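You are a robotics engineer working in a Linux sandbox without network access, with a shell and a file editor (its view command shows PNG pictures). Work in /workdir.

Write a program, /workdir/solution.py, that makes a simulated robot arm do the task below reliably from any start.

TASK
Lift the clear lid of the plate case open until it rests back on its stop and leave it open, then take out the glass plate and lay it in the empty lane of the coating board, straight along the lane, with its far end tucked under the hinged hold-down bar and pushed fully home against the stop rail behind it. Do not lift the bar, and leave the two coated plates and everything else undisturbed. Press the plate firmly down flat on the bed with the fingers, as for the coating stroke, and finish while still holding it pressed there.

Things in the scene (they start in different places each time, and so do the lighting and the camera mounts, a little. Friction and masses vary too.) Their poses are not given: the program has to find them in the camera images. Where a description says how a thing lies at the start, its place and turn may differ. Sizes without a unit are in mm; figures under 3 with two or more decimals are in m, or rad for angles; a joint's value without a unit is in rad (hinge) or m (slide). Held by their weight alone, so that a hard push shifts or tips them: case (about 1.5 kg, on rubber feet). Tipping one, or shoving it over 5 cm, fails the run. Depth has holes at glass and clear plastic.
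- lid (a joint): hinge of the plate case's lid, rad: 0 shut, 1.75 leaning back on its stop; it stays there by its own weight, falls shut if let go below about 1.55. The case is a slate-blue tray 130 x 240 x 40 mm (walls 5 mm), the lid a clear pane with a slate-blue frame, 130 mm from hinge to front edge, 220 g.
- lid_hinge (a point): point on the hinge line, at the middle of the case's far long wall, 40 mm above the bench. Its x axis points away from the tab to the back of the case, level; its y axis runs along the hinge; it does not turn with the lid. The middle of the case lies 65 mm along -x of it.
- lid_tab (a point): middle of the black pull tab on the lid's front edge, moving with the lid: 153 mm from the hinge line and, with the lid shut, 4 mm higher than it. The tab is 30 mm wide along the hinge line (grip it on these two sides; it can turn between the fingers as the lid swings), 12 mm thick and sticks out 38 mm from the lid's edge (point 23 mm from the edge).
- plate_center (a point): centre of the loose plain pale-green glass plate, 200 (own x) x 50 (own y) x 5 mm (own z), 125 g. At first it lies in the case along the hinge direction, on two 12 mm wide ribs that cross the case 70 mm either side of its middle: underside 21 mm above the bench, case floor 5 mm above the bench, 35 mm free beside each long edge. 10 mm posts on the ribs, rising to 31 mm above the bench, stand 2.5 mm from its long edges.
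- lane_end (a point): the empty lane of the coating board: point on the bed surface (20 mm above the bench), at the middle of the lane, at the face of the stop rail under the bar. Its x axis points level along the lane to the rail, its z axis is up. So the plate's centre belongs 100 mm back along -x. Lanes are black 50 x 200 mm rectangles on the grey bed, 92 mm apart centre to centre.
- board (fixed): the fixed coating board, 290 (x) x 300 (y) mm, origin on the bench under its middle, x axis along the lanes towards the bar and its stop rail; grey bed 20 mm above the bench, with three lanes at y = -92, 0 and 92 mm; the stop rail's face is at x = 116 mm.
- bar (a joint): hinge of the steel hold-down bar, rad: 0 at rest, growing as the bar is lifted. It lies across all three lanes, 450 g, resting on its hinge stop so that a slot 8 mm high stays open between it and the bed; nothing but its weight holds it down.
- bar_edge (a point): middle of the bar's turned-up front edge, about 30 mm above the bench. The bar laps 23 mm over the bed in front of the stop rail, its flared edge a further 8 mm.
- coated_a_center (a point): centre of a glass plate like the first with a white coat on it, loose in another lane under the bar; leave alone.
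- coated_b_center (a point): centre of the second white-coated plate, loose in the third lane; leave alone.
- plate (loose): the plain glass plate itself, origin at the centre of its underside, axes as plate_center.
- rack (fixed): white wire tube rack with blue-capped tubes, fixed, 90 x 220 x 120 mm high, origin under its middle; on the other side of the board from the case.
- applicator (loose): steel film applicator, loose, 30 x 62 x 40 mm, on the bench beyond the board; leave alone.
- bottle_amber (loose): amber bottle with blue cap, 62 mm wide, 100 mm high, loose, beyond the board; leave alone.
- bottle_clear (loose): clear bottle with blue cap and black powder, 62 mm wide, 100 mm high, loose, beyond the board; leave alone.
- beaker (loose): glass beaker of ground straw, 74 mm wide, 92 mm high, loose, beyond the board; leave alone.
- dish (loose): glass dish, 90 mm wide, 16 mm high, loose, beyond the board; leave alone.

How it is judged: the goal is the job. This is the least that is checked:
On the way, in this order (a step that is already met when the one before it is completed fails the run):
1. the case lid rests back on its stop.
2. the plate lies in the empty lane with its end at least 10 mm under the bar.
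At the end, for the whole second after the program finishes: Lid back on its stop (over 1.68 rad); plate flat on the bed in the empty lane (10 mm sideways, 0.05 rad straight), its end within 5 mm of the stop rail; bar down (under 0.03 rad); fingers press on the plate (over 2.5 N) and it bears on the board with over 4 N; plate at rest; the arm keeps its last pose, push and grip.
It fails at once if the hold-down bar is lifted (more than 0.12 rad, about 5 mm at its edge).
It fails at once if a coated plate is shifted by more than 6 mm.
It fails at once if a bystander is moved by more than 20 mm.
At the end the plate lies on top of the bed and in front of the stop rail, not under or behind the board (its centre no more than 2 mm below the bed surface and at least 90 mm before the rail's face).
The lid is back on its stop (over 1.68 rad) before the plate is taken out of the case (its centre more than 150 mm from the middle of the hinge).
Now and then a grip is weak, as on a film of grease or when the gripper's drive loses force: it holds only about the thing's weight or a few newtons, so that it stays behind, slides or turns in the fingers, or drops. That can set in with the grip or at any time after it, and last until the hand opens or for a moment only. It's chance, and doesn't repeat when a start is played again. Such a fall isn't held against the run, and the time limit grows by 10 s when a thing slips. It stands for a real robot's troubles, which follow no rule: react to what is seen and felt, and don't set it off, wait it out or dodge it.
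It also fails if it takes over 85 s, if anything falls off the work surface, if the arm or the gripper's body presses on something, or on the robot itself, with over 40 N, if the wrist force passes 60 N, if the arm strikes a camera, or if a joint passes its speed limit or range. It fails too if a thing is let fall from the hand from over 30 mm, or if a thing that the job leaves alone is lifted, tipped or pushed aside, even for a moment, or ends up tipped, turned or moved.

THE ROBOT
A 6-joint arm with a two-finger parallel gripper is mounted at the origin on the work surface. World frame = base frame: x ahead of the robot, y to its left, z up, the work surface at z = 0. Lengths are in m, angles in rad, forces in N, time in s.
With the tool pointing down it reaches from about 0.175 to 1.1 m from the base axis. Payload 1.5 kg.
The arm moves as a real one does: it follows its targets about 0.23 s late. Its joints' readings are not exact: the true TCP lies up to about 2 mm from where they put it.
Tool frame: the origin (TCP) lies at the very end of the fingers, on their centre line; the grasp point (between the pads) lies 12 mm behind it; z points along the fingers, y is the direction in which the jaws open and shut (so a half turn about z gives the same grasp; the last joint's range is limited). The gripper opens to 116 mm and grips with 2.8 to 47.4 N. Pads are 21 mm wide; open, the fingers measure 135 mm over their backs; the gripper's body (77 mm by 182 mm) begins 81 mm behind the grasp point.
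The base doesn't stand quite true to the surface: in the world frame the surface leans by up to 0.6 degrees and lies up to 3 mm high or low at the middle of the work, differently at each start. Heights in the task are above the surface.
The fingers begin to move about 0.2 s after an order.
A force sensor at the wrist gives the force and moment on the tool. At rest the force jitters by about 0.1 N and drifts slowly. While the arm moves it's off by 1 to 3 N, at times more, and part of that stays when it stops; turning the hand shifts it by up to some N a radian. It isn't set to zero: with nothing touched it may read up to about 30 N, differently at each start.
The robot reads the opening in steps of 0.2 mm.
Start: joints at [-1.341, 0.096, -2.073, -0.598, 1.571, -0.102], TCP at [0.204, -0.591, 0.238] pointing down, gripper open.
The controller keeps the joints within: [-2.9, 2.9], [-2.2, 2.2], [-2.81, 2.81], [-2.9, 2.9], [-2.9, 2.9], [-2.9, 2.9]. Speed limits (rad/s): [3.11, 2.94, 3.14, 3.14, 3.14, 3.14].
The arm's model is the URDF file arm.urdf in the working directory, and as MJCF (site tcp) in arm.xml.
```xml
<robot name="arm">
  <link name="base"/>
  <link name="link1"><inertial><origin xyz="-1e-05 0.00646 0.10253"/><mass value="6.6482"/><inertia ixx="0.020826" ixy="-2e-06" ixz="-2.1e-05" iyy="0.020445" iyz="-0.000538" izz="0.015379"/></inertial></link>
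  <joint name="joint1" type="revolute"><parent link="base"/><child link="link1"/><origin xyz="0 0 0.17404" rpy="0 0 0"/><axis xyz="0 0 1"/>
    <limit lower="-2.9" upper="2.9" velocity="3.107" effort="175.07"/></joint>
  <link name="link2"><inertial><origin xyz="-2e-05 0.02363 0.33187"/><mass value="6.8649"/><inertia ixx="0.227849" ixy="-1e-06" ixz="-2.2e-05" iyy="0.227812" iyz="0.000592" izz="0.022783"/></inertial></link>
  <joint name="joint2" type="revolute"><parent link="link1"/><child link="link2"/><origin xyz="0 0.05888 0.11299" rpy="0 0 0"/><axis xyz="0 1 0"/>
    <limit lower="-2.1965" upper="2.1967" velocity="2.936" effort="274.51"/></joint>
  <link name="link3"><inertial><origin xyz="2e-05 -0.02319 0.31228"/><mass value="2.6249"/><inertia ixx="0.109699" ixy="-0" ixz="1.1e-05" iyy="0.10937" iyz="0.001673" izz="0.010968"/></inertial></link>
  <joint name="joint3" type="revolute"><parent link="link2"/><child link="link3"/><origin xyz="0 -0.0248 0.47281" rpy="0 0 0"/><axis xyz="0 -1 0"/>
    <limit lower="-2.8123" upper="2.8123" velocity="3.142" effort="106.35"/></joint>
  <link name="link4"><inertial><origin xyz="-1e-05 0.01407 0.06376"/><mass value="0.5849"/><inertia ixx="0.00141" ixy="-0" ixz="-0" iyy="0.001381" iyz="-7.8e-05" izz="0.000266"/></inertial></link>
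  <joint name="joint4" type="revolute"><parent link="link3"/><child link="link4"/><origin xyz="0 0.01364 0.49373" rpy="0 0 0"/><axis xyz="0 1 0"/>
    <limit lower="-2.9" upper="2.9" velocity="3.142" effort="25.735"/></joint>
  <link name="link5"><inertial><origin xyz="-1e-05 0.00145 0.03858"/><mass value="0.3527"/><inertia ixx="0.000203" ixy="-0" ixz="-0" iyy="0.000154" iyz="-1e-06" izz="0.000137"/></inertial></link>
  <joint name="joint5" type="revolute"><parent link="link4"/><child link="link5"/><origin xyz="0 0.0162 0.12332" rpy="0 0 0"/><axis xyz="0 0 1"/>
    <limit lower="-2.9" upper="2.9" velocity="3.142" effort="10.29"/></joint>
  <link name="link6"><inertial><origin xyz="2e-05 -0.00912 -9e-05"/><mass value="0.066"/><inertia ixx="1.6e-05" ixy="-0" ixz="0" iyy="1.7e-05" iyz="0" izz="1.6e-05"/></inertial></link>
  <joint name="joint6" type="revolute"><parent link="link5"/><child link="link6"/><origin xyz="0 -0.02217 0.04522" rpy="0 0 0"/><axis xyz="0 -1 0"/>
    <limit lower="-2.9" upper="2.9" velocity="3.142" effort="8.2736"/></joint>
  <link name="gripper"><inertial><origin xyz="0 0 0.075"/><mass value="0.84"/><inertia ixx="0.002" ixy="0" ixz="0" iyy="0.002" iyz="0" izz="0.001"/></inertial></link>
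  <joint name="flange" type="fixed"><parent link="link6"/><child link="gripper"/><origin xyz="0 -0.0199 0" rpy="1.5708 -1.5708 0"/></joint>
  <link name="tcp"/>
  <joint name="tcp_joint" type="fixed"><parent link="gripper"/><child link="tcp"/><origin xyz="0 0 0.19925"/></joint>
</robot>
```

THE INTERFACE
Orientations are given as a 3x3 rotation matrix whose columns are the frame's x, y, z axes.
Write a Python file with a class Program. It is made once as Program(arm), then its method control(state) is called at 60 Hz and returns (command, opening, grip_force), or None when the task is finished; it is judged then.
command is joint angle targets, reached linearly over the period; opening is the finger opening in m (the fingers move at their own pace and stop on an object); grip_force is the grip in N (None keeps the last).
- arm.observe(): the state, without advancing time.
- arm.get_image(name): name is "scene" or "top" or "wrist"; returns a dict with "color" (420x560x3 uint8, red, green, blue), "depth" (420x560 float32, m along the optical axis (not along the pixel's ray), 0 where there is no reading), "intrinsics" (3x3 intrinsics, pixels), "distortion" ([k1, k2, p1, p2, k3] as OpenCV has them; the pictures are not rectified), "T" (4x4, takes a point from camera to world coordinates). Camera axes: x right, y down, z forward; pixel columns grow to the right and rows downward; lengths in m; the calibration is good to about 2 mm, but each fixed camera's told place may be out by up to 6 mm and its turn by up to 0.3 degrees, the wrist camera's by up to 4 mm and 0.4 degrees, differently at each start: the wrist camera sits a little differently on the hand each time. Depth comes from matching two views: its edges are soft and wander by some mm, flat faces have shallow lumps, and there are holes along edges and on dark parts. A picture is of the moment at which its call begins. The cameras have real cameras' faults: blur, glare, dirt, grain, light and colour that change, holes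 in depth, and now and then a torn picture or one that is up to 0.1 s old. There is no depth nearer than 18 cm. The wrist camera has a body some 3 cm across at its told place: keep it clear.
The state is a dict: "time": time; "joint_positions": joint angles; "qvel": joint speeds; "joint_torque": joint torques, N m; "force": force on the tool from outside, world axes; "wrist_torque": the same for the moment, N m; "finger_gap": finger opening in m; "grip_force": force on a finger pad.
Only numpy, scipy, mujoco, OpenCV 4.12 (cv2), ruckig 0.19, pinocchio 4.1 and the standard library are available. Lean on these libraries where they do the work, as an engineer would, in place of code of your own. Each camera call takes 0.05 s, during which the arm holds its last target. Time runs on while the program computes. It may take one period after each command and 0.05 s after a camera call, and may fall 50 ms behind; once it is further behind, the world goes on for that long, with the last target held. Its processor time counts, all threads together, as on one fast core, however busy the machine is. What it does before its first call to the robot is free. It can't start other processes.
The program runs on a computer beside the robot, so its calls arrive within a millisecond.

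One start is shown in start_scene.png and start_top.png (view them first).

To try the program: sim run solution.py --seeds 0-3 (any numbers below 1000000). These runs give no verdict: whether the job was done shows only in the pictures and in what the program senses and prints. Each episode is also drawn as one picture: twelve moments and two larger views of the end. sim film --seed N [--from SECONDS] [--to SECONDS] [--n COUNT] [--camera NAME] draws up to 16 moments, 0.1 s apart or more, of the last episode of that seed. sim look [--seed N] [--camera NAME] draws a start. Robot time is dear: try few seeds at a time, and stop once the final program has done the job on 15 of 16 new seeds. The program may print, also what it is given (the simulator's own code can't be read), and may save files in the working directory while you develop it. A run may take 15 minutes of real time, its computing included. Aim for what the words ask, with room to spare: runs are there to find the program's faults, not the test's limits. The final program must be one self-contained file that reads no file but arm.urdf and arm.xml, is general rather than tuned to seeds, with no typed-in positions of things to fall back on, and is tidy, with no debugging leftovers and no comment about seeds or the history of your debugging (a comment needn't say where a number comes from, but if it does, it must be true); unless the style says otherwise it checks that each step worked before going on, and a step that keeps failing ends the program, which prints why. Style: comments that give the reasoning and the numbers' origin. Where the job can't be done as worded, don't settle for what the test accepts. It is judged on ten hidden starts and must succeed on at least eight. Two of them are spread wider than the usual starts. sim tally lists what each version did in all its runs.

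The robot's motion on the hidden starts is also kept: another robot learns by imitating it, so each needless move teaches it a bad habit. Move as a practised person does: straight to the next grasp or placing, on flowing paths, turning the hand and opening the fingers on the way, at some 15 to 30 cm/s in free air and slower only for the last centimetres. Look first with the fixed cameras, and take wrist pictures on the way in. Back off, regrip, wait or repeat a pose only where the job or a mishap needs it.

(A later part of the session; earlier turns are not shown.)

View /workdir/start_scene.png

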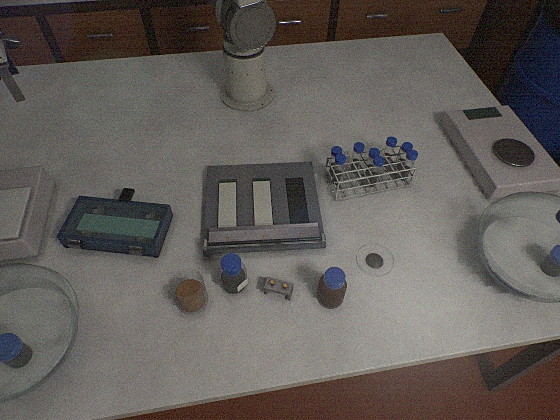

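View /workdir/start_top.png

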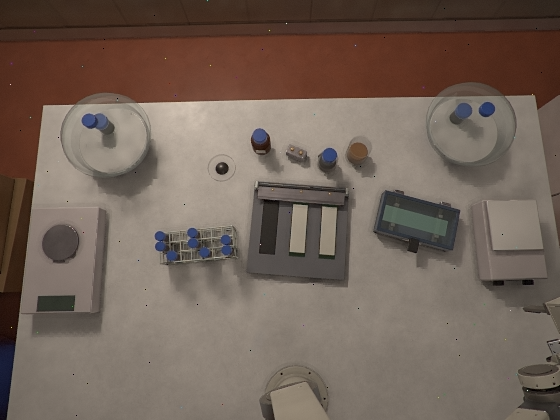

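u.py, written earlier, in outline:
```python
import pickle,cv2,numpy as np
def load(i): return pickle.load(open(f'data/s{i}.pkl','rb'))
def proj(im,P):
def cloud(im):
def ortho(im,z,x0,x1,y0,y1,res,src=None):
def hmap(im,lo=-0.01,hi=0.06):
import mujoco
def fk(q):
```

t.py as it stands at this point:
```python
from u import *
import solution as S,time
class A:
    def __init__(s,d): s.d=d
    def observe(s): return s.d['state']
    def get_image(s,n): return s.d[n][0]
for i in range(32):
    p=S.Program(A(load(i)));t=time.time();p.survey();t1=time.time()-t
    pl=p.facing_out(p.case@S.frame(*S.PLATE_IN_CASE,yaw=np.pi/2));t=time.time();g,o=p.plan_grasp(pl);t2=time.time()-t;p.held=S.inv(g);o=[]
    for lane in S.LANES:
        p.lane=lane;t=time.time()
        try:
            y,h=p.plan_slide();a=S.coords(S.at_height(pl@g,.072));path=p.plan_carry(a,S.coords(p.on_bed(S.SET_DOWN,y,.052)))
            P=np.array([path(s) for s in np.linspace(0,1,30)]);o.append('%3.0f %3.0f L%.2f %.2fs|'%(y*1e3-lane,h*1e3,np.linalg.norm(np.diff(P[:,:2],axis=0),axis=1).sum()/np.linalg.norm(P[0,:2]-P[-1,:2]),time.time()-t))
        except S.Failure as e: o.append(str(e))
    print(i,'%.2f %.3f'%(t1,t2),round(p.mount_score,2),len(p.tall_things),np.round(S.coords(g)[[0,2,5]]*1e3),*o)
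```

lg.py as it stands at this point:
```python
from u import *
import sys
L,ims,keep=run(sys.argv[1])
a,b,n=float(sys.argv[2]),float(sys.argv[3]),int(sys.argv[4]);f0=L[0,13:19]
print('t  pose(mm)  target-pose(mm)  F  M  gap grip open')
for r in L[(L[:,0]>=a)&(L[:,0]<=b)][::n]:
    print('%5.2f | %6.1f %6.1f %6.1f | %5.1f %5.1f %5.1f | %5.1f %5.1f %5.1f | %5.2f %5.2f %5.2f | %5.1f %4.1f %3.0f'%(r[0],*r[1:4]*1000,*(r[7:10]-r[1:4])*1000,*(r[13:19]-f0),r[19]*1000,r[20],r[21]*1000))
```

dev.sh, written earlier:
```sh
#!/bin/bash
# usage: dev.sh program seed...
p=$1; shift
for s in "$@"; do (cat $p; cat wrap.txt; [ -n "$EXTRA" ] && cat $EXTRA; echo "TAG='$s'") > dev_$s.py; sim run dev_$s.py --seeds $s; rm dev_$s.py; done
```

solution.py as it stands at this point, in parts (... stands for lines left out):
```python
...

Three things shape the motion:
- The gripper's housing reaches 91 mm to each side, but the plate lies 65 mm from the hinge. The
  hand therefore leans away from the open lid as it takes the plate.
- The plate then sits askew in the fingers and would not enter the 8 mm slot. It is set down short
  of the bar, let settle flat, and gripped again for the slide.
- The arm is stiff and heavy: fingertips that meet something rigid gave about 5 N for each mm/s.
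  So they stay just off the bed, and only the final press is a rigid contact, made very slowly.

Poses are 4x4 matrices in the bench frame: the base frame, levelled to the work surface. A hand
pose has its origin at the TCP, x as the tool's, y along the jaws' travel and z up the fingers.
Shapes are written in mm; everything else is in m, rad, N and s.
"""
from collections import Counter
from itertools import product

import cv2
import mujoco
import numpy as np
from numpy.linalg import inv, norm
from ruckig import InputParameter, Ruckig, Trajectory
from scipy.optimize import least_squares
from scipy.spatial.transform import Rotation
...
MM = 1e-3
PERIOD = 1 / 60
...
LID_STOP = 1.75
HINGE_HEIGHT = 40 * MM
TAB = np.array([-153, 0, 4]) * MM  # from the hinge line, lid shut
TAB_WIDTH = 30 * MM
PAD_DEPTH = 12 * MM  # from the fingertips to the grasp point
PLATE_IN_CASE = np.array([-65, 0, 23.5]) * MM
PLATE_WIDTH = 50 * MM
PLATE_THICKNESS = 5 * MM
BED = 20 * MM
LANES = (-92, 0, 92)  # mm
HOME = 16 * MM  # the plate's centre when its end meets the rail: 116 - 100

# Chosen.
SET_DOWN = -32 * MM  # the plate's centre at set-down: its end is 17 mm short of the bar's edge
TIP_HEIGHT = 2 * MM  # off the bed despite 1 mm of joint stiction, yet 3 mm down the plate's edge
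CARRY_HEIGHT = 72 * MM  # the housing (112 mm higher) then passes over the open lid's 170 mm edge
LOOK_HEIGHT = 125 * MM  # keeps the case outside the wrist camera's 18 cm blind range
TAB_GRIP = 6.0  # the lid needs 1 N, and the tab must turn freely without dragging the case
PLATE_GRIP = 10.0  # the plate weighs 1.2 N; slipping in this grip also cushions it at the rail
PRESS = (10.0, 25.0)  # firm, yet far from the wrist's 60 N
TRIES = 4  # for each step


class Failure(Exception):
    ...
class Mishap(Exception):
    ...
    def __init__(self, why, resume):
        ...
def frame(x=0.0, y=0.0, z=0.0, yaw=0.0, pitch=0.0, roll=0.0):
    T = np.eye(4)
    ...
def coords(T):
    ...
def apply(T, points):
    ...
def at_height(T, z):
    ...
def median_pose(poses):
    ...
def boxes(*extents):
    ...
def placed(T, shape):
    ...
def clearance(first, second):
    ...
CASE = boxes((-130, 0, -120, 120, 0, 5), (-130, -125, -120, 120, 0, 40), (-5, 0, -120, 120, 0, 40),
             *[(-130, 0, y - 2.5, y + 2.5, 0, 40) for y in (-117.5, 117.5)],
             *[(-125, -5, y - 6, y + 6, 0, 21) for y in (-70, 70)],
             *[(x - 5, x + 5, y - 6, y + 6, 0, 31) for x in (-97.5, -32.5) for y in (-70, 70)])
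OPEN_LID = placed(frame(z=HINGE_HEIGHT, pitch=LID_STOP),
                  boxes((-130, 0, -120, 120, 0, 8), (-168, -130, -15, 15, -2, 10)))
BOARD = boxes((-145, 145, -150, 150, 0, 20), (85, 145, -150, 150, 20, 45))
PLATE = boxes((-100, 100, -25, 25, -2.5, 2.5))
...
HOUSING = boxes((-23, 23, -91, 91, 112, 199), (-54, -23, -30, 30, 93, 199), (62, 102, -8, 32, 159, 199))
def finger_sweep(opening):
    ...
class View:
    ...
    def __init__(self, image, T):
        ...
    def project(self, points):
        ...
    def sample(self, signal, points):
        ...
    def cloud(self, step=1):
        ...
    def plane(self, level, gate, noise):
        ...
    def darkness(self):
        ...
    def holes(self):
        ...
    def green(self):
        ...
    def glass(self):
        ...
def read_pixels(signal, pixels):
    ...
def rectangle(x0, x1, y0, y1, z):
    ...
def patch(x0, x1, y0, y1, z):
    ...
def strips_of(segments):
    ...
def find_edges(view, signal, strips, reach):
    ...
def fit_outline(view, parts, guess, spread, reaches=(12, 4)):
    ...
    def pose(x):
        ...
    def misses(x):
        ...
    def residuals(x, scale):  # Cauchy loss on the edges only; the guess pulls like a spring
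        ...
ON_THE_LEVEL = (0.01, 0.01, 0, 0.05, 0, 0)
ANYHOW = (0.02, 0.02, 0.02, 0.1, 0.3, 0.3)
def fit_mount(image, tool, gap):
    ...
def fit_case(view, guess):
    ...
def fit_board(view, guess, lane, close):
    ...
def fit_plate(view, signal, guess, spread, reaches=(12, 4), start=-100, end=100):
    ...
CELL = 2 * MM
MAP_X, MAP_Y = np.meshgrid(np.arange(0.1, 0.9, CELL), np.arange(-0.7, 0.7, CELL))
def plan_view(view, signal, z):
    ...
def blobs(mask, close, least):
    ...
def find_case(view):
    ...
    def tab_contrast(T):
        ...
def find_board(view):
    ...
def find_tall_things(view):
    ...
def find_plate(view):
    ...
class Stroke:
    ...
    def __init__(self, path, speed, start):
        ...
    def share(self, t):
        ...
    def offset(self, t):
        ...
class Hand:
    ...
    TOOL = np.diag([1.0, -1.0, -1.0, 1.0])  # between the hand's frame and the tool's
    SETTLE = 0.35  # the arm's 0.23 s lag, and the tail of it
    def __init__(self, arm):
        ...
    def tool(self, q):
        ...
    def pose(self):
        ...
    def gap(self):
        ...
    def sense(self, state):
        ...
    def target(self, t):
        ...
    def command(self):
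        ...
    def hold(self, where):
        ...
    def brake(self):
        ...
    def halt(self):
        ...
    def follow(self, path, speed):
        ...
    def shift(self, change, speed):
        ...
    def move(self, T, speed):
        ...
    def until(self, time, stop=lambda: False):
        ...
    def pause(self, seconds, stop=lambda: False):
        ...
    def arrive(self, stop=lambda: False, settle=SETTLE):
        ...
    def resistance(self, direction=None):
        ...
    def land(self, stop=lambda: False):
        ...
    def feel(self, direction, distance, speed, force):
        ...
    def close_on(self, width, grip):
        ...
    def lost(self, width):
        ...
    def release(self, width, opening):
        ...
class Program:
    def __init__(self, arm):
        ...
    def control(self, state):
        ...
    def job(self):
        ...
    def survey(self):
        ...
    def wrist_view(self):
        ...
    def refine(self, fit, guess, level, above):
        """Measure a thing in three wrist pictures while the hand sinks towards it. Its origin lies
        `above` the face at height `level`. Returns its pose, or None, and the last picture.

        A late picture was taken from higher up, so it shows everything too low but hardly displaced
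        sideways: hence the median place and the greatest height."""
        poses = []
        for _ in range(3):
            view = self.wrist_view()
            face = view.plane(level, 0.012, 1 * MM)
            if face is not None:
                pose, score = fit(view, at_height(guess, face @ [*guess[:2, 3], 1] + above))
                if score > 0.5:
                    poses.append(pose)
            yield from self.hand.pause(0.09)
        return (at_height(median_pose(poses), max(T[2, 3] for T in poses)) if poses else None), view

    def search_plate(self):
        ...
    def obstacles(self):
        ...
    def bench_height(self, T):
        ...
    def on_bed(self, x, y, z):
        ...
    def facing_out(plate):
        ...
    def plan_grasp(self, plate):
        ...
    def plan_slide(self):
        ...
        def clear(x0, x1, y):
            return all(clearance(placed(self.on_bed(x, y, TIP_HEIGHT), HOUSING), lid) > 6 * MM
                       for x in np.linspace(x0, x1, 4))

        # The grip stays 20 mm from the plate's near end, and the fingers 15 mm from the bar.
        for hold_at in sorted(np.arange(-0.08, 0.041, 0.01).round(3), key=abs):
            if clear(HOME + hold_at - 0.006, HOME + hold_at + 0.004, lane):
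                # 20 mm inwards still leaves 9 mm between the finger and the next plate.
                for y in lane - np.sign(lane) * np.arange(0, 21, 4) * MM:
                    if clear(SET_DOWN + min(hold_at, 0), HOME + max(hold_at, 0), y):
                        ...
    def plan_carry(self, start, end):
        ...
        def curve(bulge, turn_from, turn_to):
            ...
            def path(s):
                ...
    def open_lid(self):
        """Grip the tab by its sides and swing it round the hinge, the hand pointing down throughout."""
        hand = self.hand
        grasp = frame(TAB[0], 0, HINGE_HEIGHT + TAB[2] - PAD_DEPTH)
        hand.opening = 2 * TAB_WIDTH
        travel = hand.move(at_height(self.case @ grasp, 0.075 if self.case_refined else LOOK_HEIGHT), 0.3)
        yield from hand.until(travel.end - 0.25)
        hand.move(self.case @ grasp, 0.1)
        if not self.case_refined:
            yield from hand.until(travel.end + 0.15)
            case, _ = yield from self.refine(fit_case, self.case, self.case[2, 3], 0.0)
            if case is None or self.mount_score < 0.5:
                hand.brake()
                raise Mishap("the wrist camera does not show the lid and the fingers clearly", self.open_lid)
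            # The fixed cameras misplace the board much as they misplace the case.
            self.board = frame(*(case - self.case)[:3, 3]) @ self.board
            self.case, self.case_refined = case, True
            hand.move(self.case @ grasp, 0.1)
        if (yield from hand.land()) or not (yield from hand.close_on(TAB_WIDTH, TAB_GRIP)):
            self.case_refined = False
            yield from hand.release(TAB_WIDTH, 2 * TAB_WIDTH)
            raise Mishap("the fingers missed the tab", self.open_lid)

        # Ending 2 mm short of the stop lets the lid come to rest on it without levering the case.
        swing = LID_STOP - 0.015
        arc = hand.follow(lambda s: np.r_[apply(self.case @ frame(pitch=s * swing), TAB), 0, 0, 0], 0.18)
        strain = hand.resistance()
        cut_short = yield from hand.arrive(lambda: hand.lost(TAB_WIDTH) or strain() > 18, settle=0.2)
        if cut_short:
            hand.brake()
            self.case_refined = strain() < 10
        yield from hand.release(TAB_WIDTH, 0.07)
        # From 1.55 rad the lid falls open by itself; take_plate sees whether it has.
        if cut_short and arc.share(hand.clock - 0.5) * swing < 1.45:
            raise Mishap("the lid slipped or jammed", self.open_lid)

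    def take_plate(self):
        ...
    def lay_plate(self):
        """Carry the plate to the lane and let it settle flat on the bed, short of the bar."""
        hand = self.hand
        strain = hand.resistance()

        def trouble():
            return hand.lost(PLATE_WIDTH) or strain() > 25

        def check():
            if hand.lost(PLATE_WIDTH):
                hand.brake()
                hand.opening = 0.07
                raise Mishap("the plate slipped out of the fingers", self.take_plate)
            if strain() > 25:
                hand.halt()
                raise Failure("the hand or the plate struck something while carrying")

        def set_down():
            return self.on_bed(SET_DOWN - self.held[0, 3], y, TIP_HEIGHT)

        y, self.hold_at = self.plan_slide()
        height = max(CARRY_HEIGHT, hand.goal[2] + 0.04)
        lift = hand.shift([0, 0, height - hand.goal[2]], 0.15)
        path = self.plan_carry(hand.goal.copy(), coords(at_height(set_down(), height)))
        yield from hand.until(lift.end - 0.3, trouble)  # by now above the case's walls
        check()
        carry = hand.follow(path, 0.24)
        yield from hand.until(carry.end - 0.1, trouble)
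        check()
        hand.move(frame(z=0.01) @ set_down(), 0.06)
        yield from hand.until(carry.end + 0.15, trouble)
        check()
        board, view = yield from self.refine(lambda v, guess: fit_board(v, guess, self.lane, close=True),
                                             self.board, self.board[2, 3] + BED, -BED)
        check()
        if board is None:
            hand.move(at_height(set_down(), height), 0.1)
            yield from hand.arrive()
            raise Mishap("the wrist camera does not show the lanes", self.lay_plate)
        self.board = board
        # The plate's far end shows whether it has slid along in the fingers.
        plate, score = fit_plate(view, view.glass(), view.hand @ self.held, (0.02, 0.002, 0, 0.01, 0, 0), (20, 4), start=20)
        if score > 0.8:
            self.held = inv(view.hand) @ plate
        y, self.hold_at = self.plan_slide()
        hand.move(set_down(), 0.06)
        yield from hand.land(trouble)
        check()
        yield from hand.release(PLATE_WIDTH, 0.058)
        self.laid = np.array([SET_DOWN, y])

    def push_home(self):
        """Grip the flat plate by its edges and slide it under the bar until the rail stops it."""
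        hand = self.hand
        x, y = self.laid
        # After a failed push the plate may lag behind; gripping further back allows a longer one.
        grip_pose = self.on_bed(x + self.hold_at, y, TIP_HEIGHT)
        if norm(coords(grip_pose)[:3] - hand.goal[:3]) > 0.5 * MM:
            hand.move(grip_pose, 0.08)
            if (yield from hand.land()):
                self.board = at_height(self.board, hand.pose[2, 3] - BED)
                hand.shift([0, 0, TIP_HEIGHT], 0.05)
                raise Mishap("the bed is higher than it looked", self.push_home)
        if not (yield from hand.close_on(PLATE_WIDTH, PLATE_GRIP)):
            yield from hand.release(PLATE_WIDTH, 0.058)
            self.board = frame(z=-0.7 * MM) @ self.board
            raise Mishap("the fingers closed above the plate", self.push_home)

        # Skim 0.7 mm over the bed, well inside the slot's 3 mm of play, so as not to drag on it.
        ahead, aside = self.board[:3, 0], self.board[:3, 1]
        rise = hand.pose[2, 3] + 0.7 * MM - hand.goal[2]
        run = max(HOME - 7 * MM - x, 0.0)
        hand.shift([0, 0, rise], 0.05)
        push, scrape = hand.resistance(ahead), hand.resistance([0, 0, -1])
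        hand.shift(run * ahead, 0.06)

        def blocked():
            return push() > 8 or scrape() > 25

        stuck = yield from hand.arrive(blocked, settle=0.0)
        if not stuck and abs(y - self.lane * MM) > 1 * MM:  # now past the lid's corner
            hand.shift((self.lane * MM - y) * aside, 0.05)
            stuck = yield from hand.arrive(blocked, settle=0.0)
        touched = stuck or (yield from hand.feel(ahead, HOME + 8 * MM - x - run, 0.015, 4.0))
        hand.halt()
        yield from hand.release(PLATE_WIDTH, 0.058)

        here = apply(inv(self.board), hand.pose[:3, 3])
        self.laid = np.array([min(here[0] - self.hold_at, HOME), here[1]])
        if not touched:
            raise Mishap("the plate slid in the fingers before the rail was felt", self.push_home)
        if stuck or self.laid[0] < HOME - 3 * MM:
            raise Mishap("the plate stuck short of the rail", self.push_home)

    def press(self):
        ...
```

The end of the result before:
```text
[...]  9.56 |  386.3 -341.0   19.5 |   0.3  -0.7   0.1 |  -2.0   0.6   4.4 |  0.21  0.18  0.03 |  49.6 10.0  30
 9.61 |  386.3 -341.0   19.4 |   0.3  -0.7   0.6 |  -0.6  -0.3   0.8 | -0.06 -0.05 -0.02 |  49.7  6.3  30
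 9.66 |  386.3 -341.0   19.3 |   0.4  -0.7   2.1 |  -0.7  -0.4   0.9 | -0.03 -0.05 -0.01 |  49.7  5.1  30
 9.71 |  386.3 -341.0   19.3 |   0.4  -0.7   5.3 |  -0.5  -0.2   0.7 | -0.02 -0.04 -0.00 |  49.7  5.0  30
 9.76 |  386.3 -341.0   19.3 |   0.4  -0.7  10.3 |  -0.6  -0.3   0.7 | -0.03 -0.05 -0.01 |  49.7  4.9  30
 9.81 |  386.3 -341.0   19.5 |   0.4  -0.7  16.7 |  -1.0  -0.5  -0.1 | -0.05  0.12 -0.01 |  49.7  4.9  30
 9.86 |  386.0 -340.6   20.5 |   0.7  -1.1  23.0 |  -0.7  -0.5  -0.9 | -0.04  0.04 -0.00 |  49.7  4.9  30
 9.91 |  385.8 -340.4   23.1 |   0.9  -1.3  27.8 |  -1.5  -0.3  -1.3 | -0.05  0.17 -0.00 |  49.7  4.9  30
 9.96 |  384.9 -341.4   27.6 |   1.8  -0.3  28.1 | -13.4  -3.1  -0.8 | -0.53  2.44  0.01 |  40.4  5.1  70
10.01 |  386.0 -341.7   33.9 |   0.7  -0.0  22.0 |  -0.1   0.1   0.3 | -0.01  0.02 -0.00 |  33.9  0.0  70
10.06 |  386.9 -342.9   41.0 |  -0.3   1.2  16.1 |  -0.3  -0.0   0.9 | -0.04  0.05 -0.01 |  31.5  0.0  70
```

```bash
cd /workdir; cat > t.py <<'E'
from u import *
import solution as S,u,mujoco
from numpy.linalg import inv
for tag in(9,10,1):
  L,ims,keep=run(tag);W=[i for i in ims if i[0]=='wrist'];B=keep['board'];lane=keep['lane']*1e-3
  for n,st,im in W:
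    T=inv(keep['bench'])@fk(st['joint_positions']);h=S.apply(inv(B),T[:3,3])
    if abs(h[1]-lane)<.02 and h[2]>.04:
        v=S.View(im,inv(keep['bench'])@im['T']@keep['mount']);f=v.plane(B[2,3]+.02,.012,.001)
        print(tag,f*1e3,[round(1e3*(f@[*S.apply(B,p)[:2],1]-B[2,3]),2) for p in([0,0,0],[-.03,lane,0],[.016,lane,0])])
  C=keep['case'];m=(L[:,21]<.011)&(L[:,20]>3);P=S.apply(inv(C),L[m,1:4])+[0,0,.012-.04];F=(L[m,13:16]-L[np.argmax(m)-8,13:16])@C[:3,:3]
  r=np.hypot(P[:,0],P[:,2]);a=np.arctan2(P[:,2],-P[:,0]);Fr=(F[:,0]*P[:,0]+F[:,2]*P[:,2])/r;Ft=(F[:,0]*P[:,2]-F[:,2]*P[:,0])/r
  for x in(a,r*1e3-153,P[:,1]*1e3,Fr,Ft,F[:,1]): print(np.round(x[::8],1))
  q=L[np.argmin(L[:,3]+(L[:,0]<12)),28:34];fk(q);mujoco.mj_comPos(u._m,u._d);J=np.zeros((6,6));mujoco.mj_jacSite(u._m,u._d,J[:3],J[3:],0)
  print('down',-inv(J)[:,2],'fwd',inv(J)[:,0],'Jz',J[2])
E
python3 t.py | sed 's/np.float64//g'
```

```text
9 [-0.2557 -4.2204 15.9152] [(19.93), (20.34), (20.31)]
9 [-0.045  -4.3329 15.758 ] [(19.89), (20.3), (20.28)]
9 [ 0.368  -4.3657 15.6345] [(20.0), (20.4), (20.4)]
[0.  0.  0.  0.  0.1 0.2 0.3 0.4 0.6 0.7 0.9 1.1 1.2 1.4 1.5 1.7 1.7]
[ 0.2  0.2  0.2  0.2  1.2  3.   3.   2.2  0.9 -0.6 -2.1 -1.8 -1.5 -1.7 -1.9 -2.  -1.8]
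[ 0.   0.   0.   0.   1.   1.5  1.5  1.4  1.2  1.   0.8  0.6  0.2 -0.4 -0.8 -0.9 -0.9]
[-0.2  0.5  0.6 -0.6 -3.8 -4.   1.5  3.4  5.7  5.9  6.6 -6.1  2.1  2.1  1.7  0.5 -3.8]
[-0.5  2.4  2.9 -1.4 -2.7 -1.  -1.  -1.7 -1.2 -0.4 -1.2 -1.4 -0.8 -0.5 -0.3 -0.5 -0.1]
[-0.6  0.8  0.8 -0.5 -2.4 -1.1 -0.   1.4  3.9  4.3  5.6  2.2  6.7  5.7  5.7  3.6 -0.9]
down [-0.      2.8048  0.155  -2.6498 -0.     -0.    ] fwd [0.5248 1.0882 2.2204 1.1349 0.0033 0.5248] Jz [-0.     -0.5335  0.3469 -0.167  -0.0013 -0.    ]
10 [-0.777  -4.6821 21.2198] [(20.0), (19.58), (19.56)]
10 [-0.6121 -4.495  21.1146] [(19.98), (19.57), (19.56)]
10 [-1.1863 -4.9169 21.3895] [(19.96), (19.53), (19.49)]
[0.  0.  0.  0.  0.1 0.2 0.3 0.4 0.6 0.8 0.9 1.1 1.3 1.4 1.6 1.7 1.7]
[ 0.8  0.8  0.7  0.7  0.9  1.2  0.9 -0.1 -1.4 -2.7 -3.9 -4.5 -2.9 -2.1 -1.4 -1.  -0.8]
[ 0.5  0.5  0.5  0.4 -1.  -2.9 -3.8 -3.7 -3.5 -3.3 -3.  -2.9 -2.6 -1.4 -0.9 -0.8 -0.7]
[-0.8  3.9  5.2  4.8 -0.5 -1.5  3.   4.9  6.8  7.6  6.8 -4.3 -3.  -1.3 -0.6 -0.4 -0.6]
[ 4.   4.4  4.6 -1.1 -2.9 -3.1 -2.2 -2.2 -1.9 -1.8 -1.3 -2.2 -0.6 -1.1 -0.9  0.  -0.1]
[-4.1 -1.5 -0.6  1.1  4.1  3.9  3.7  3.   0.2 -1.2 -1.7  0.8 -4.7 -4.9 -4.8 -4.1 -4.2]
down [ 0.      2.8318  0.2508 -2.5809  0.      0.    ] fwd [-1.0097  0.8007  1.7379  0.8519  0.0874 -1.0095] Jz [ 0.     -0.5561  0.3497 -0.1887 -0.0203  0.    ]
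1 [-2.433  -6.425  22.3994] [(19.97), (19.51), (19.36)]
1 [-2.4516 -6.2303 22.3849] [(19.95), (19.51), (19.36)]
1 [-2.2726 -6.4774 22.3435] [(20.0), (19.53), (19.39)]
[0.  0.  0.  0.  0.1 0.2 0.3 0.4 0.6 0.8 0.9 1.1 1.2 1.4 1.6 1.7 1.7]
[ 0.1  0.1  0.1  0.1  0.9  2.3  2.2  1.6  0.5 -0.9 -2.2 -3.2 -2.4 -2.1 -1.8 -1.5 -1.2]
[ 0.   0.   0.   0.1  1.1  2.   2.   1.9  1.7  1.5  1.2  0.9  0.6  0.1 -0.1 -0.3 -0.3]
[ 0.5 -0.1  0.1 -1.  -3.7 -2.6  1.7  4.5  8.1  8.   8.   2.7 -1.9  1.3 -0.4 -2.6 -5.5]
[-1.6  1.8  2.1 -1.3 -2.8 -2.8 -1.3 -1.6 -1.1 -0.8 -1.7 -1.7 -1.4 -1.6 -0.5 -0.9 -0.7]
[ 0.  -0.5 -0.2 -0.9 -3.4 -3.4 -1.2 -0.   2.   3.5  4.2  3.6  2.8  7.4  4.2  0.8 -2.1]
down [-0.      3.216   0.2803 -2.9357  0.     -0.    ] fwd [ 1.6017  0.7792  1.5904  0.5866 -0.1167  1.6131] Jz [-0.     -0.5082  0.3199 -0.1855  0.0335  0.    ]
```

```bash
cd /workdir; python3 - <<'E'
s=open('solution.py').read()
def rep(a,b,n=1):
    global s
    assert s.count(a)==n,(a,s.count(a)); s=s.replace(a,b)
rep("""  So they stay just off the bed, and only the final press is a rigid contact, made very slowly.
""","""  So they stay just off the bed, and only the final press is a rigid contact, made very slowly.
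  Its joints also stick for a moment when they reverse, which the moves near the bed allow for.
""")
rep("""CARRY_HEIGHT =""","""# The hand comes down to the bed moving forwards by this much, so that the elbow is already turning
# the way the slide needs. A stuck elbow was seen to dip the fingertips by 2.4 mm.
RUN_IN = 10 * MM
CARRY_HEIGHT =""")
rep("TAB_GRIP = 6.0","TAB_GRIP = 4.5")
rep("face @ [*guess[:2, 3], 1] + above","face @ [*self.hand.goal[:2], 1] + above")
rep("""`above` the face at height `level`. Returns""","""`above` the face near height `level`, which is gauged under the hand. Returns""")
rep("clear(SET_DOWN + min(hold_at, 0), HOME","clear(SET_DOWN + min(hold_at, 0) - RUN_IN, HOME")
rep("np.linspace(x0, x1, 4)","np.linspace(x0, x1, 5)")
rep("""        def set_down():
            return self.on_bed(SET_DOWN - self.held[0, 3], y, TIP_HEIGHT)
""","""        def set_down(short=0.0):
            return self.on_bed(SET_DOWN - self.held[0, 3] - short, y, TIP_HEIGHT)
""")
rep("coords(at_height(set_down(), height)))","coords(at_height(set_down(RUN_IN + 0.004), height)))")
rep("hand.move(frame(z=0.01) @ set_down(), 0.06)","hand.move(frame(z=0.01) @ set_down(RUN_IN + 0.004), 0.06)")
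rep("""        hand.move(set_down(), 0.06)
""","""        hand.move(set_down(), 0.04)
""")
rep("""        # After a failed push the plate may lag behind; gripping further back allows a longer one.
        grip_pose = self.on_bed(x + self.hold_at, y, TIP_HEIGHT)
        if norm(coords(grip_pose)[:3] - hand.goal[:3]) > 0.5 * MM:
            hand.move(grip_pose, 0.08)
            if (yield from hand.land()):
                self.board = at_height(self.board, hand.pose[2, 3] - BED)
                hand.shift([0, 0, TIP_HEIGHT], 0.05)
                raise""","""        grip_pose = self.on_bed(x + self.hold_at, y, TIP_HEIGHT)
        if norm(coords(grip_pose)[:3] - hand.goal[:3]) > 0.5 * MM:  # not where the plate was set down
            hop = hand.move(at_height(frame(*hand.goal), grip_pose[2, 3] + 0.006), 0.06)
            yield from hand.until(hop.end)
            along = hand.move(grip_pose @ frame(-RUN_IN, 0, 0.006), 0.1)
            yield from hand.until(along.end - 0.1)
            hand.move(grip_pose, 0.04)
            if (yield from hand.land()):
                self.board = at_height(self.board, hand.pose[2, 3] - BED)
                raise""")
rep("# Skim 0.7 mm over the bed, well inside the slot's 3 mm of play, so as not to drag on it.","# Skim 1 mm over the bed, inside the slot's 3 mm of play, so as not to drag on it.")
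rep("hand.pose[2, 3] + 0.7 * MM - hand.goal[2]","hand.pose[2, 3] + 1 * MM - hand.goal[2]")
rep("""        arc = hand.follow(lambda s: np.r_[apply(self.case @ frame(pitch=s * swing), TAB), 0, 0, 0], 0.18)
""","""
        def round_the_hinge(s):  # 2 mm wide in mid-swing, which is what the arm's lag cuts off the curve
            tab = TAB - [2 * MM * np.sin(np.pi * s) ** 2, 0, 0]
            return np.r_[apply(self.case @ frame(pitch=s * swing), tab), 0, 0, 0]

        arc = hand.follow(round_the_hinge, 0.18)
""")
open('solution.py','w').write(s)
E
cat >> wrap.txt <<'E'
    def job(s):
        try: yield from super().job()
        finally:
            h=s.hand
            try:
                B=inv(h.bench); ims=[s.arm.get_image(n) for n in('top','scene','wrist')]
            except Exception: pass
E
cat > batch.sh <<'E'
#!/bin/bash
printf '%s\n' "$@" | xargs -P4 -I{} sh -c './dev.sh solution.py {} > out_{}.txt'
for s in "$@"; do grep -v '^1 run\|printed:\|drawn' out_$s.txt | sed 's/np.float64//g; s/(forces smoothed.*limit)//; s/  */ /g'; done
E
chmod +x batch.sh; sed -i 's/^import pickle as _pk/import pickle as _pk; np.set_printoptions(suppress=True,linewidth=200)/' wrap.txt; ./batch.sh 9 17 2 4; python3 lg.py 9 12.8 18 4
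```

```text
seed 9: ran (21.63 s, 0.18 s of it while the program computed)
 peaks : {'wrist_N': 17.05, 'joint_speed': 0.49}
 2.38 refine [-1.8 -1.4 -3.7 9.7 0. 0. ] [((1.0), (-3.8)), ((1.0), (-3.8)), ((1.0), (-3.7))] z=102
 grasp [ 0. 0.8 -5.9 0. 0. 130.9] 0.07 plate [ 482. -317. 20. -1436. 0. 0.]
 8.35 refine [-5.7 -1.7 -0.1 -3.8 0. 0. ] [((1.0), (19.6)), ((1.0), (19.6)), ((1.0), (19.6))] z=108
 grasp [ 0. 0.8 -5.9 0. 0. 130.9] 0.07 plate [ 479. -312. 20. -1439. 0. 0.]
 slide ((-0.08), (0.02))
 12.63 refine [-1.2 -0.1 -0.1 9. 0. 0. ] [((1.0), (-3.8)), ((1.0), (-3.8)), ((1.0), (-3.8))] z=64
 slide ((-0.08), (0.02))
 13.68 laid; held [ 1.4 -0.2 6. 0.2 0. -130.9]
 18.23 home: hand-hold_at [21.2 -1.4 2.4]
 Done at 20.2 s: plate home, pressed with 14 N
 press height [20.8 -1.7 5.9] mount score 1.0
seed 17: ran (21.27 s, 0.15 s of it while the program computed)
 peaks : {'wrist_N': 19.82, 'joint_speed': 0.49}
 2.32 refine [ 0.9 -0. 2.4 6.6 0. 0. ] [((1.0), (2.4)), ((1.0), (2.4)), ((1.0), (2.4))] z=103
 grasp [ 0. 0.8 -5.9 0. 0. 130.9] 0.07 plate [ 493. -322. 26. -1233. 0. 0.]
 8.28 refine [-5.3 -0.2 -0. -7. 0. 0. ] [((1.0), (25.9)), ((1.0), (25.9)), ((1.0), (25.9))] z=108
 grasp [ 0. 0.8 -5.9 0. 0. 130.9] 0.07 plate [ 491. -317. 26. -1240. 0. 0.]
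 slide ((-0.08399999999999999), (0.03))
 12.52 refine [-0.2 -1.9 0.2 5. 0. 0. ] [((1.0), (2.5)), ((1.0), (2.6)), ((1.0), (2.5))] z=64
 slide ((-0.08), (0.03))
 13.58 laid; held [ 1.3 -0.2 6. 0.8 0.1 -130.9]
 17.95 home: hand-hold_at [16.8 -1.2 1.8]
 Done at 19.8 s: plate home, pressed with 16 N
 press height [16.1 -1. 5.9] mount score 1.0
seed 2: stopped at 20.43 s: the force at the wrist passed 60 N (20.43 s, 0.14 s of it while the program computed)
 peaks : {'wrist_N': 64.97, 'joint_speed': 0.49}
 4.47 refine [ 0.7 -0.7 -2.9 7.8 0. 0. ] [((1.0), (-2.9)), ((1.0), (-2.9)), ((1.0), (-3.0))] z=102
 grasp [ 0. -0.8 -5.9 0. 0. -130.9] 0.07 plate [ 410. 369. 21. 1434. 0. 0.]
 10.44 refine [-4.5 0.2 0.2 15.3 0. 0. ] [((1.0), (20.8)), ((1.0), (20.8)), ((1.0), (20.7))] z=108
 grasp [ 0. -0.8 -5.9 0. 0. -130.9] 0.07 plate [ 409. 365. 21. 1449. 0. 0.]
 14.89 refine [1.5 0.3 0.6 8.6 0. 0. ] [((1.0), (-2.3)), ((1.0), (-2.3)), ((1.0), (-2.4))] z=64
 15.97 laid; held [ 0.1 0.1 6. -0.1 0. 130.9]
 18.73 home: hand-hold_at [20.9 0.3 3.9]
 At 19.3 s: the plate does not lie straight in its lane; trying again
 19.34 laid; held [ 0.1 0.1 6. -0.1 0. 130.9]
 At 20.4 s: the bed is higher than it looked; trying again
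 20.39 laid; held [ 0.1 0.1 6. -0.1 0. 130.9]
seed 4: ran (20.8 s, 0.17 s of it while the program computed)
 peaks : {'wrist_N': 24.68, 'joint_speed': 0.49}
 2.18 refine [ 3.2 1.8 -0.5 11.5 0. 0. ] [((1.0), (-0.5)), ((1.0), (-0.5)), ((1.0), (-0.5))] z=103
 grasp [ 0. 0.8 -5.9 0. 0. 130.9] 0.07 plate [ 473. -377. 23. -1480. 0. 0.]
 8.15 refine [-0.6 -0.1 0.1 -5.2 0. 0. ] [((1.0), (23.1)), ((1.0), (23.1)), ((1.0), (23.1))] z=108
 grasp [ 0. 0.8 -5.9 0. 0. 130.9] 0.07 plate [ 473. -377. 23. -1485. 0. 0.]
 12.67 refine [-0.4 -1.4 0.3 11.2 0. 0. ] [((1.0), (-0.2)), ((1.0), (-0.2)), ((1.0), (-0.2))] z=64
 13.72 laid; held [ 1.2 -0.1 6. 0.2 0. -130.9]
 17.55 home: hand-hold_at [17.5 -0.1 2.1]
 Done at 19.4 s: plate home, pressed with 21 N
 press height [16.9 -0.1 6.5] mount score 1.0
t  pose(mm)  target-pose(mm)  F  M  gap grip open
12.80 |  514.6  -90.6   48.9 |   3.1   0.2 -15.3 |  -2.1   3.2  -1.8 |  0.03 -0.18  0.02 |  49.6 10.0  30
12.87 |  515.2  -90.5   44.5 |   4.6   0.2 -16.5 |  -1.4   3.0  -1.4 |  0.03 -0.16  0.02 |  49.6 10.0  30
12.93 |  516.2  -90.5   39.8 |   5.6   0.3 -16.1 |  -1.5   2.6  -1.2 |  0.03 -0.17  0.02 |  49.6 10.0  30
13.00 |  517.6  -90.4   34.8 |   6.2   0.3 -13.6 |  -1.3   3.3  -1.6 |  0.03 -0.18  0.02 |  49.6 10.0  30
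13.07 |  519.3  -90.3   30.0 |   6.6   0.3 -10.5 |  -1.8   3.8  -1.7 |  0.03 -0.18  0.02 |  49.6 10.0  30
13.13 |  521.0  -90.2   26.0 |   6.2   0.2  -7.5 |  -2.1   2.8  -1.6 |  0.03 -0.18  0.02 |  49.6 10.0  30
13.20 |  522.9  -90.1   23.0 |   4.6   0.1  -4.8 |  -2.0   2.7  -1.6 |  0.03 -0.19  0.02 |  49.6 10.0  30
13.27 |  524.7  -90.0   21.1 |   2.8   0.1  -2.9 |  -1.4   2.9  -1.9 |  0.03 -0.20  0.02 |  49.6 10.0  30
13.33 |  526.0  -90.0   19.9 |   1.5   0.1  -1.7 |  -1.6   2.9  -1.8 |  0.03 -0.19  0.02 |  49.6 10.0  30
13.40 |  526.7  -90.0   19.4 |   0.7   0.1  -1.2 |  -1.9   3.0  -1.8 |  0.04 -0.20  0.02 |  49.6 10.0  30
13.47 |  527.1  -90.0   19.1 |   0.4   0.0  -0.9 |  -1.5   3.2  -1.9 |  0.03 -0.19  0.03 |  49.6 10.0  58
13.53 |  527.3  -90.0   18.9 |   0.2   0.0  -0.7 |  -1.6   3.2  -1.7 |  0.03 -0.18  0.03 |  49.6 10.0  58
13.60 |  527.4  -90.0   18.8 |   0.1   0.0  -0.6 |  -1.6   3.1  -1.7 |  0.03 -0.18  0.02 |  49.6 10.0  58
13.67 |  527.6  -90.1   18.8 |  -0.2   0.1  -0.6 |  -1.6   3.2  -0.2 |  0.03 -0.18  0.02 |  52.5  0.0  58
13.73 |  527.9  -90.1   18.9 |  -0.4   0.2  -0.6 |  -1.3   3.0  -0.4 |  0.03 -0.19  0.02 |  56.6  0.0  58
13.80 |  528.0  -90.1   18.8 |  -0.5   0.2   0.6 |  -1.5   3.1  -0.2 |  0.03 -0.19  0.02 |  57.7  0.0  58
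13.87 |  528.0  -90.1   18.8 |  -0.5   0.2   2.9 |  -1.3   3.1  -0.4 |  0.02 -0.20  0.02 |  57.9  0.0  58
13.93 |  528.0  -90.1   18.8 |  -0.5   0.2   4.8 |  -1.5   2.8  -0.5 |  0.04 -0.19  0.02 |  58.0  0.0  58
14.00 |  528.0  -90.1   18.9 |  -0.5   0.2   5.3 |  -1.7   3.1  -0.6 |  0.03 -0.18  0.03 |  58.0  0.0  58
14.07 |  527.8  -90.1   19.5 |  -0.3   0.1   4.7 |  -1.6   3.0  -0.4 |  0.03 -0.19  0.02 |  58.0  0.0  58
14.13 |  527.6  -90.0   20.7 |   0.7   0.1   3.5 |  -1.5   3.3  -0.1 |  0.03 -0.19  0.02 |  58.0  0.0  58
14.20 |  527.9  -90.1   22.1 |   3.0   0.4   2.1 |  -1.4   3.1  -0.3 |  0.03 -0.20  0.02 |  58.0  0.0  58
14.27 |  527.9  -90.0   22.9 |   6.5   0.7   1.3 |  -1.9   3.4  -0.4 |  0.03 -0.18  0.02 |  58.0  0.0  58
14.33 |  528.8  -89.7   23.3 |   8.7   0.6   1.0 |  -1.5   3.2  -0.6 |  0.03 -0.16  0.01 |  58.0  0.0  58
14.40 |  531.3  -89.6   24.4 |   7.5   0.6  -0.2 |  -1.1   2.7  -0.4 |  0.03 -0.18  0.02 |  58.0  0.0  58
14.47 |  534.7  -89.6   26.1 |   4.9   0.7  -2.3 |  -1.5   3.1  -0.8 |  0.03 -0.19  0.02 |  58.0  0.0  58
14.53 |  537.7  -89.7   27.3 |   3.8   0.9  -4.7 |  -0.9   3.4   0.0 |  0.03 -0.21  0.03 |  58.0  0.0  58
14.60 |  539.5  -89.6   27.1 |   4.2   1.0  -5.8 |  -1.3   3.1   0.1 |  0.02 -0.20  0.02 |  58.0  0.0  58
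14.67 |  540.7  -89.3   25.8 |   5.4   0.9  -5.9 |  -1.4   2.9  -0.2 |  0.03 -0.18  0.02 |  58.0  0.0  58
14.73 |  541.9  -88.9   23.9 |   6.1   0.8  -5.3 |  -1.6   3.2  -0.1 |  0.05 -0.18  0.02 |  58.0  0.0  58
14.80 |  543.4  -88.6   22.1 |   5.4   0.5  -3.8 |  -1.6   3.1  -0.4 |  0.03 -0.19  0.02 |  58.0  0.0  58
14.87 |  545.0  -88.4   20.5 |   3.8   0.3  -2.2 |  -1.1   3.2   0.2 |  0.04 -0.19  0.01 |  58.0  0.0  58
14.93 |  546.4  -88.3   19.3 |   2.5   0.1  -1.1 |  -1.0   3.1  -0.3 |  0.03 -0.19  0.02 |  58.0  0.0  58
15.00 |  547.2  -88.1   18.6 |   1.6   0.0  -0.3 |  -1.2   3.4   0.2 |  0.03 -0.20  0.02 |  58.0  0.0  58
15.07 |  547.6  -88.1   18.2 |   1.2  -0.0   0.0 |  -1.5   3.4  -0.3 |  0.03 -0.19  0.02 |  58.0  0.0  30
15.13 |  547.8  -88.0   18.1 |   1.0  -0.1   0.2 |  -1.6   3.2  -0.1 |  0.04 -0.20  0.02 |  58.0  0.0  30
15.20 |  548.0  -88.0   18.0 |   0.8  -0.1   0.2 |  -1.5   3.3  -0.1 |  0.03 -0.19  0.02 |  58.0  0.0  30
15.27 |  548.1  -88.0   18.0 |   0.7  -0.1   0.2 |  -1.3   3.4  -0.1 |  0.04 -0.18  0.02 |  57.5  0.0  30
15.33 |  548.2  -88.0   18.0 |   0.7  -0.1   0.2 |  -1.5   3.1  -0.2 |  0.03 -0.18  0.02 |  51.8  0.0  30
15.40 |  548.2  -88.0   18.0 |   0.6  -0.1   0.2 |  -1.8   3.4   0.8 |  0.03 -0.10  0.01 |  49.7 10.0  30
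15.47 |  548.3  -88.1   18.0 |   0.5  -0.1   0.2 |  -1.9   3.1   1.1 |  0.06 -0.09  0.01 |  49.7 10.0  30
15.53 |  548.3  -88.1   18.0 |   0.6  -0.0   0.3 |  -1.5   3.3   0.6 |  0.04 -0.16  0.03 |  49.7 10.0  30
15.60 |  548.3  -88.1   18.0 |   1.8   0.1   0.9 |  -1.7   3.6   0.8 |  0.09 -0.12  0.03 |  49.7 10.0  30
15.67 |  548.4  -88.1   18.0 |   4.9   0.4   1.0 |  -1.7   3.2  -1.0 |  0.04 -0.15  0.01 |  49.7 10.0  30
15.73 |  549.1  -88.1   18.2 |   8.1   0.7   0.8 |  -1.7   3.3  -1.0 |  0.03 -0.13  0.02 |  49.7 10.0  30
15.80 |  551.1  -88.0   18.7 |  10.1   0.9   0.3 |  -2.1   3.0  -0.9 |  0.03 -0.13  0.02 |  49.7 10.0  30
15.87 |  554.5  -87.9   19.4 |  10.7   1.2  -0.4 |  -1.8   2.9  -1.1 |  0.02 -0.14  0.01 |  49.6 10.0  30
15.93 |  558.0  -87.7   19.7 |  11.1   1.4  -0.7 |  -1.9   3.1  -0.2 |  0.02 -0.12  0.03 |  49.2 10.0  30
16.00 |  561.6  -87.4   19.7 |  11.6   1.4  -0.7 |  -2.1   3.3   0.5 |  0.02 -0.10  0.02 |  49.2 10.0  30
16.07 |  565.3  -87.1   19.6 |  11.9   1.4  -0.7 |  -2.2   3.1   0.8 |  0.02 -0.09  0.04 |  49.4 10.0  30
16.13 |  568.9  -86.7   19.5 |  12.2   1.4  -0.5 |  -1.9   3.6   0.4 |  0.01 -0.09  0.02 |  49.4 10.0  30
16.20 |  572.6  -86.3   19.4 |  12.5   1.3  -0.4 |  -2.3   3.0   0.6 |  0.02 -0.08  0.01 |  49.4 10.0  30
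16.27 |  576.3  -85.9   19.2 |  12.0   1.2  -0.2 |  -1.7   3.2   0.9 |  0.03 -0.08  0.02 |  49.6 10.0  30
16.33 |  580.0  -85.6   19.1 |   9.5   1.0  -0.2 |  -1.7   3.1   0.6 |  0.02 -0.09  0.02 |  49.6 10.0  30
16.40 |  583.5  -85.3   19.1 |   6.2   0.7  -0.2 |  -1.4   3.5   0.6 |  0.03 -0.12  0.03 |  49.6 10.0  30
16.47 |  586.2  -85.1   19.1 |   3.5   0.2  -0.2 |  -1.4   3.5   0.3 |  0.02 -0.13  0.02 |  49.6 10.0  30
16.53 |  587.8  -84.9   19.1 |   2.0  -1.6  -0.1 |  -1.9   3.0   0.5 |  0.03 -0.11  0.03 |  49.6 10.0  30
16.60 |  588.6  -85.0   19.1 |   1.5  -4.6  -0.1 |  -1.7   3.1   0.4 |  0.05 -0.11  0.02 |  49.6 10.0  30
16.67 |  589.0  -85.1   19.0 |   1.4  -7.8   0.0 |  -2.0   3.1   0.5 |  0.06 -0.10  0.01 |  49.6 10.0  30
16.73 |  589.5  -85.2   18.9 |   1.1 -10.3   0.0 |  -2.2   3.5   0.4 |  0.10 -0.11  0.01 |  49.6 10.0  30
16.80 |  590.1  -86.3   19.0 |   0.6 -10.2   0.0 |  -1.7   3.7   0.2 |  0.14 -0.18  0.02 |  49.6 10.0  30
16.87 |  590.5  -88.7   19.0 |   0.2  -7.9   0.0 |  -1.2   3.5  -0.4 |  0.10 -0.19  0.02 |  49.6 10.0  30
16.93 |  590.7  -91.2   19.0 |   0.4  -5.3   0.0 |  -1.2   3.1  -0.7 |  0.09 -0.18  0.02 |  49.6 10.0  30
17.00 |  590.8  -93.2   19.0 |   1.3  -3.2   0.0 |  -1.8   3.1  -0.5 |  0.08 -0.19  0.01 |  49.6 10.0  30
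17.07 |  591.0  -94.5   19.0 |   2.2  -1.8   0.0 |  -1.9   3.4   0.0 |  0.09 -0.17  0.01 |  49.6 10.0  30
17.13 |  591.4  -95.3   19.0 |   2.7  -0.9   0.0 |  -1.5   3.2   0.3 |  0.08 -0.13  0.01 |  49.6 10.0  30
17.20 |  592.1  -95.8   19.0 |   3.0  -0.4   0.0 |  -1.9   3.4   0.1 |  0.05 -0.11  0.01 |  49.6 10.0  30
17.27 |  592.9  -96.0   19.0 |   3.2  -0.1   0.0 |  -2.0   3.4  -0.1 |  0.05 -0.12  0.01 |  49.6 10.0  30
17.33 |  593.8  -96.3   19.0 |   3.3   0.3   0.0 |  -1.8   3.2  -0.1 |  0.06 -0.11  0.03 |  49.6 10.0  30
17.40 |  594.7  -96.5   19.0 |   3.4   0.6   0.0 |  -1.7   3.4   0.3 |  0.05 -0.11  0.01 |  49.6 10.0  30
17.47 |  595.7  -96.8   19.0 |   3.4   1.0   0.0 |  -1.6   3.4   0.6 |  0.06 -0.10  0.02 |  49.6 10.0  30
17.53 |  596.6  -97.0   19.0 |   3.5   1.3   0.0 |  -1.7   3.0   0.2 |  0.06 -0.11  0.01 |  49.6 10.0  30
17.60 |  597.5  -97.3   19.0 |   3.5   1.6   0.0 |  -2.1   3.1   0.4 |  0.05 -0.12  0.02 |  49.6 10.0  30
17.67 |  598.5  -97.5   19.0 |   3.6   2.0   0.0 |  -2.0   3.2   0.4 |  0.06 -0.11  0.02 |  49.6 10.0  30
17.73 |  599.4  -97.8   19.0 |   3.7   2.3   0.0 |  -1.7   3.4   0.4 |  0.05 -0.12  0.02 |  49.6 10.0  30
17.80 |  600.3  -98.0   18.9 |   3.8   2.6   0.1 |  -2.4   3.6   0.3 |  0.10 -0.00  0.03 |  49.6 10.0  30
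17.87 |  601.1  -98.0   18.8 |   4.0   2.7   0.2 |  -2.5   2.5  -0.4 | -0.11 -0.01  0.03 |  49.6 10.0  30
17.93 |  602.2  -97.5   18.8 |   3.5   2.3   0.2 |  -2.4   2.7   0.0 | -0.08 -0.00  0.03 |  49.6 10.0  30
18.00 |  602.5  -97.4   18.6 |  -0.1  -0.0   0.1 | -11.7  -1.1   9.7 | -0.91  1.99 -0.02 |  49.7 10.0  58
```

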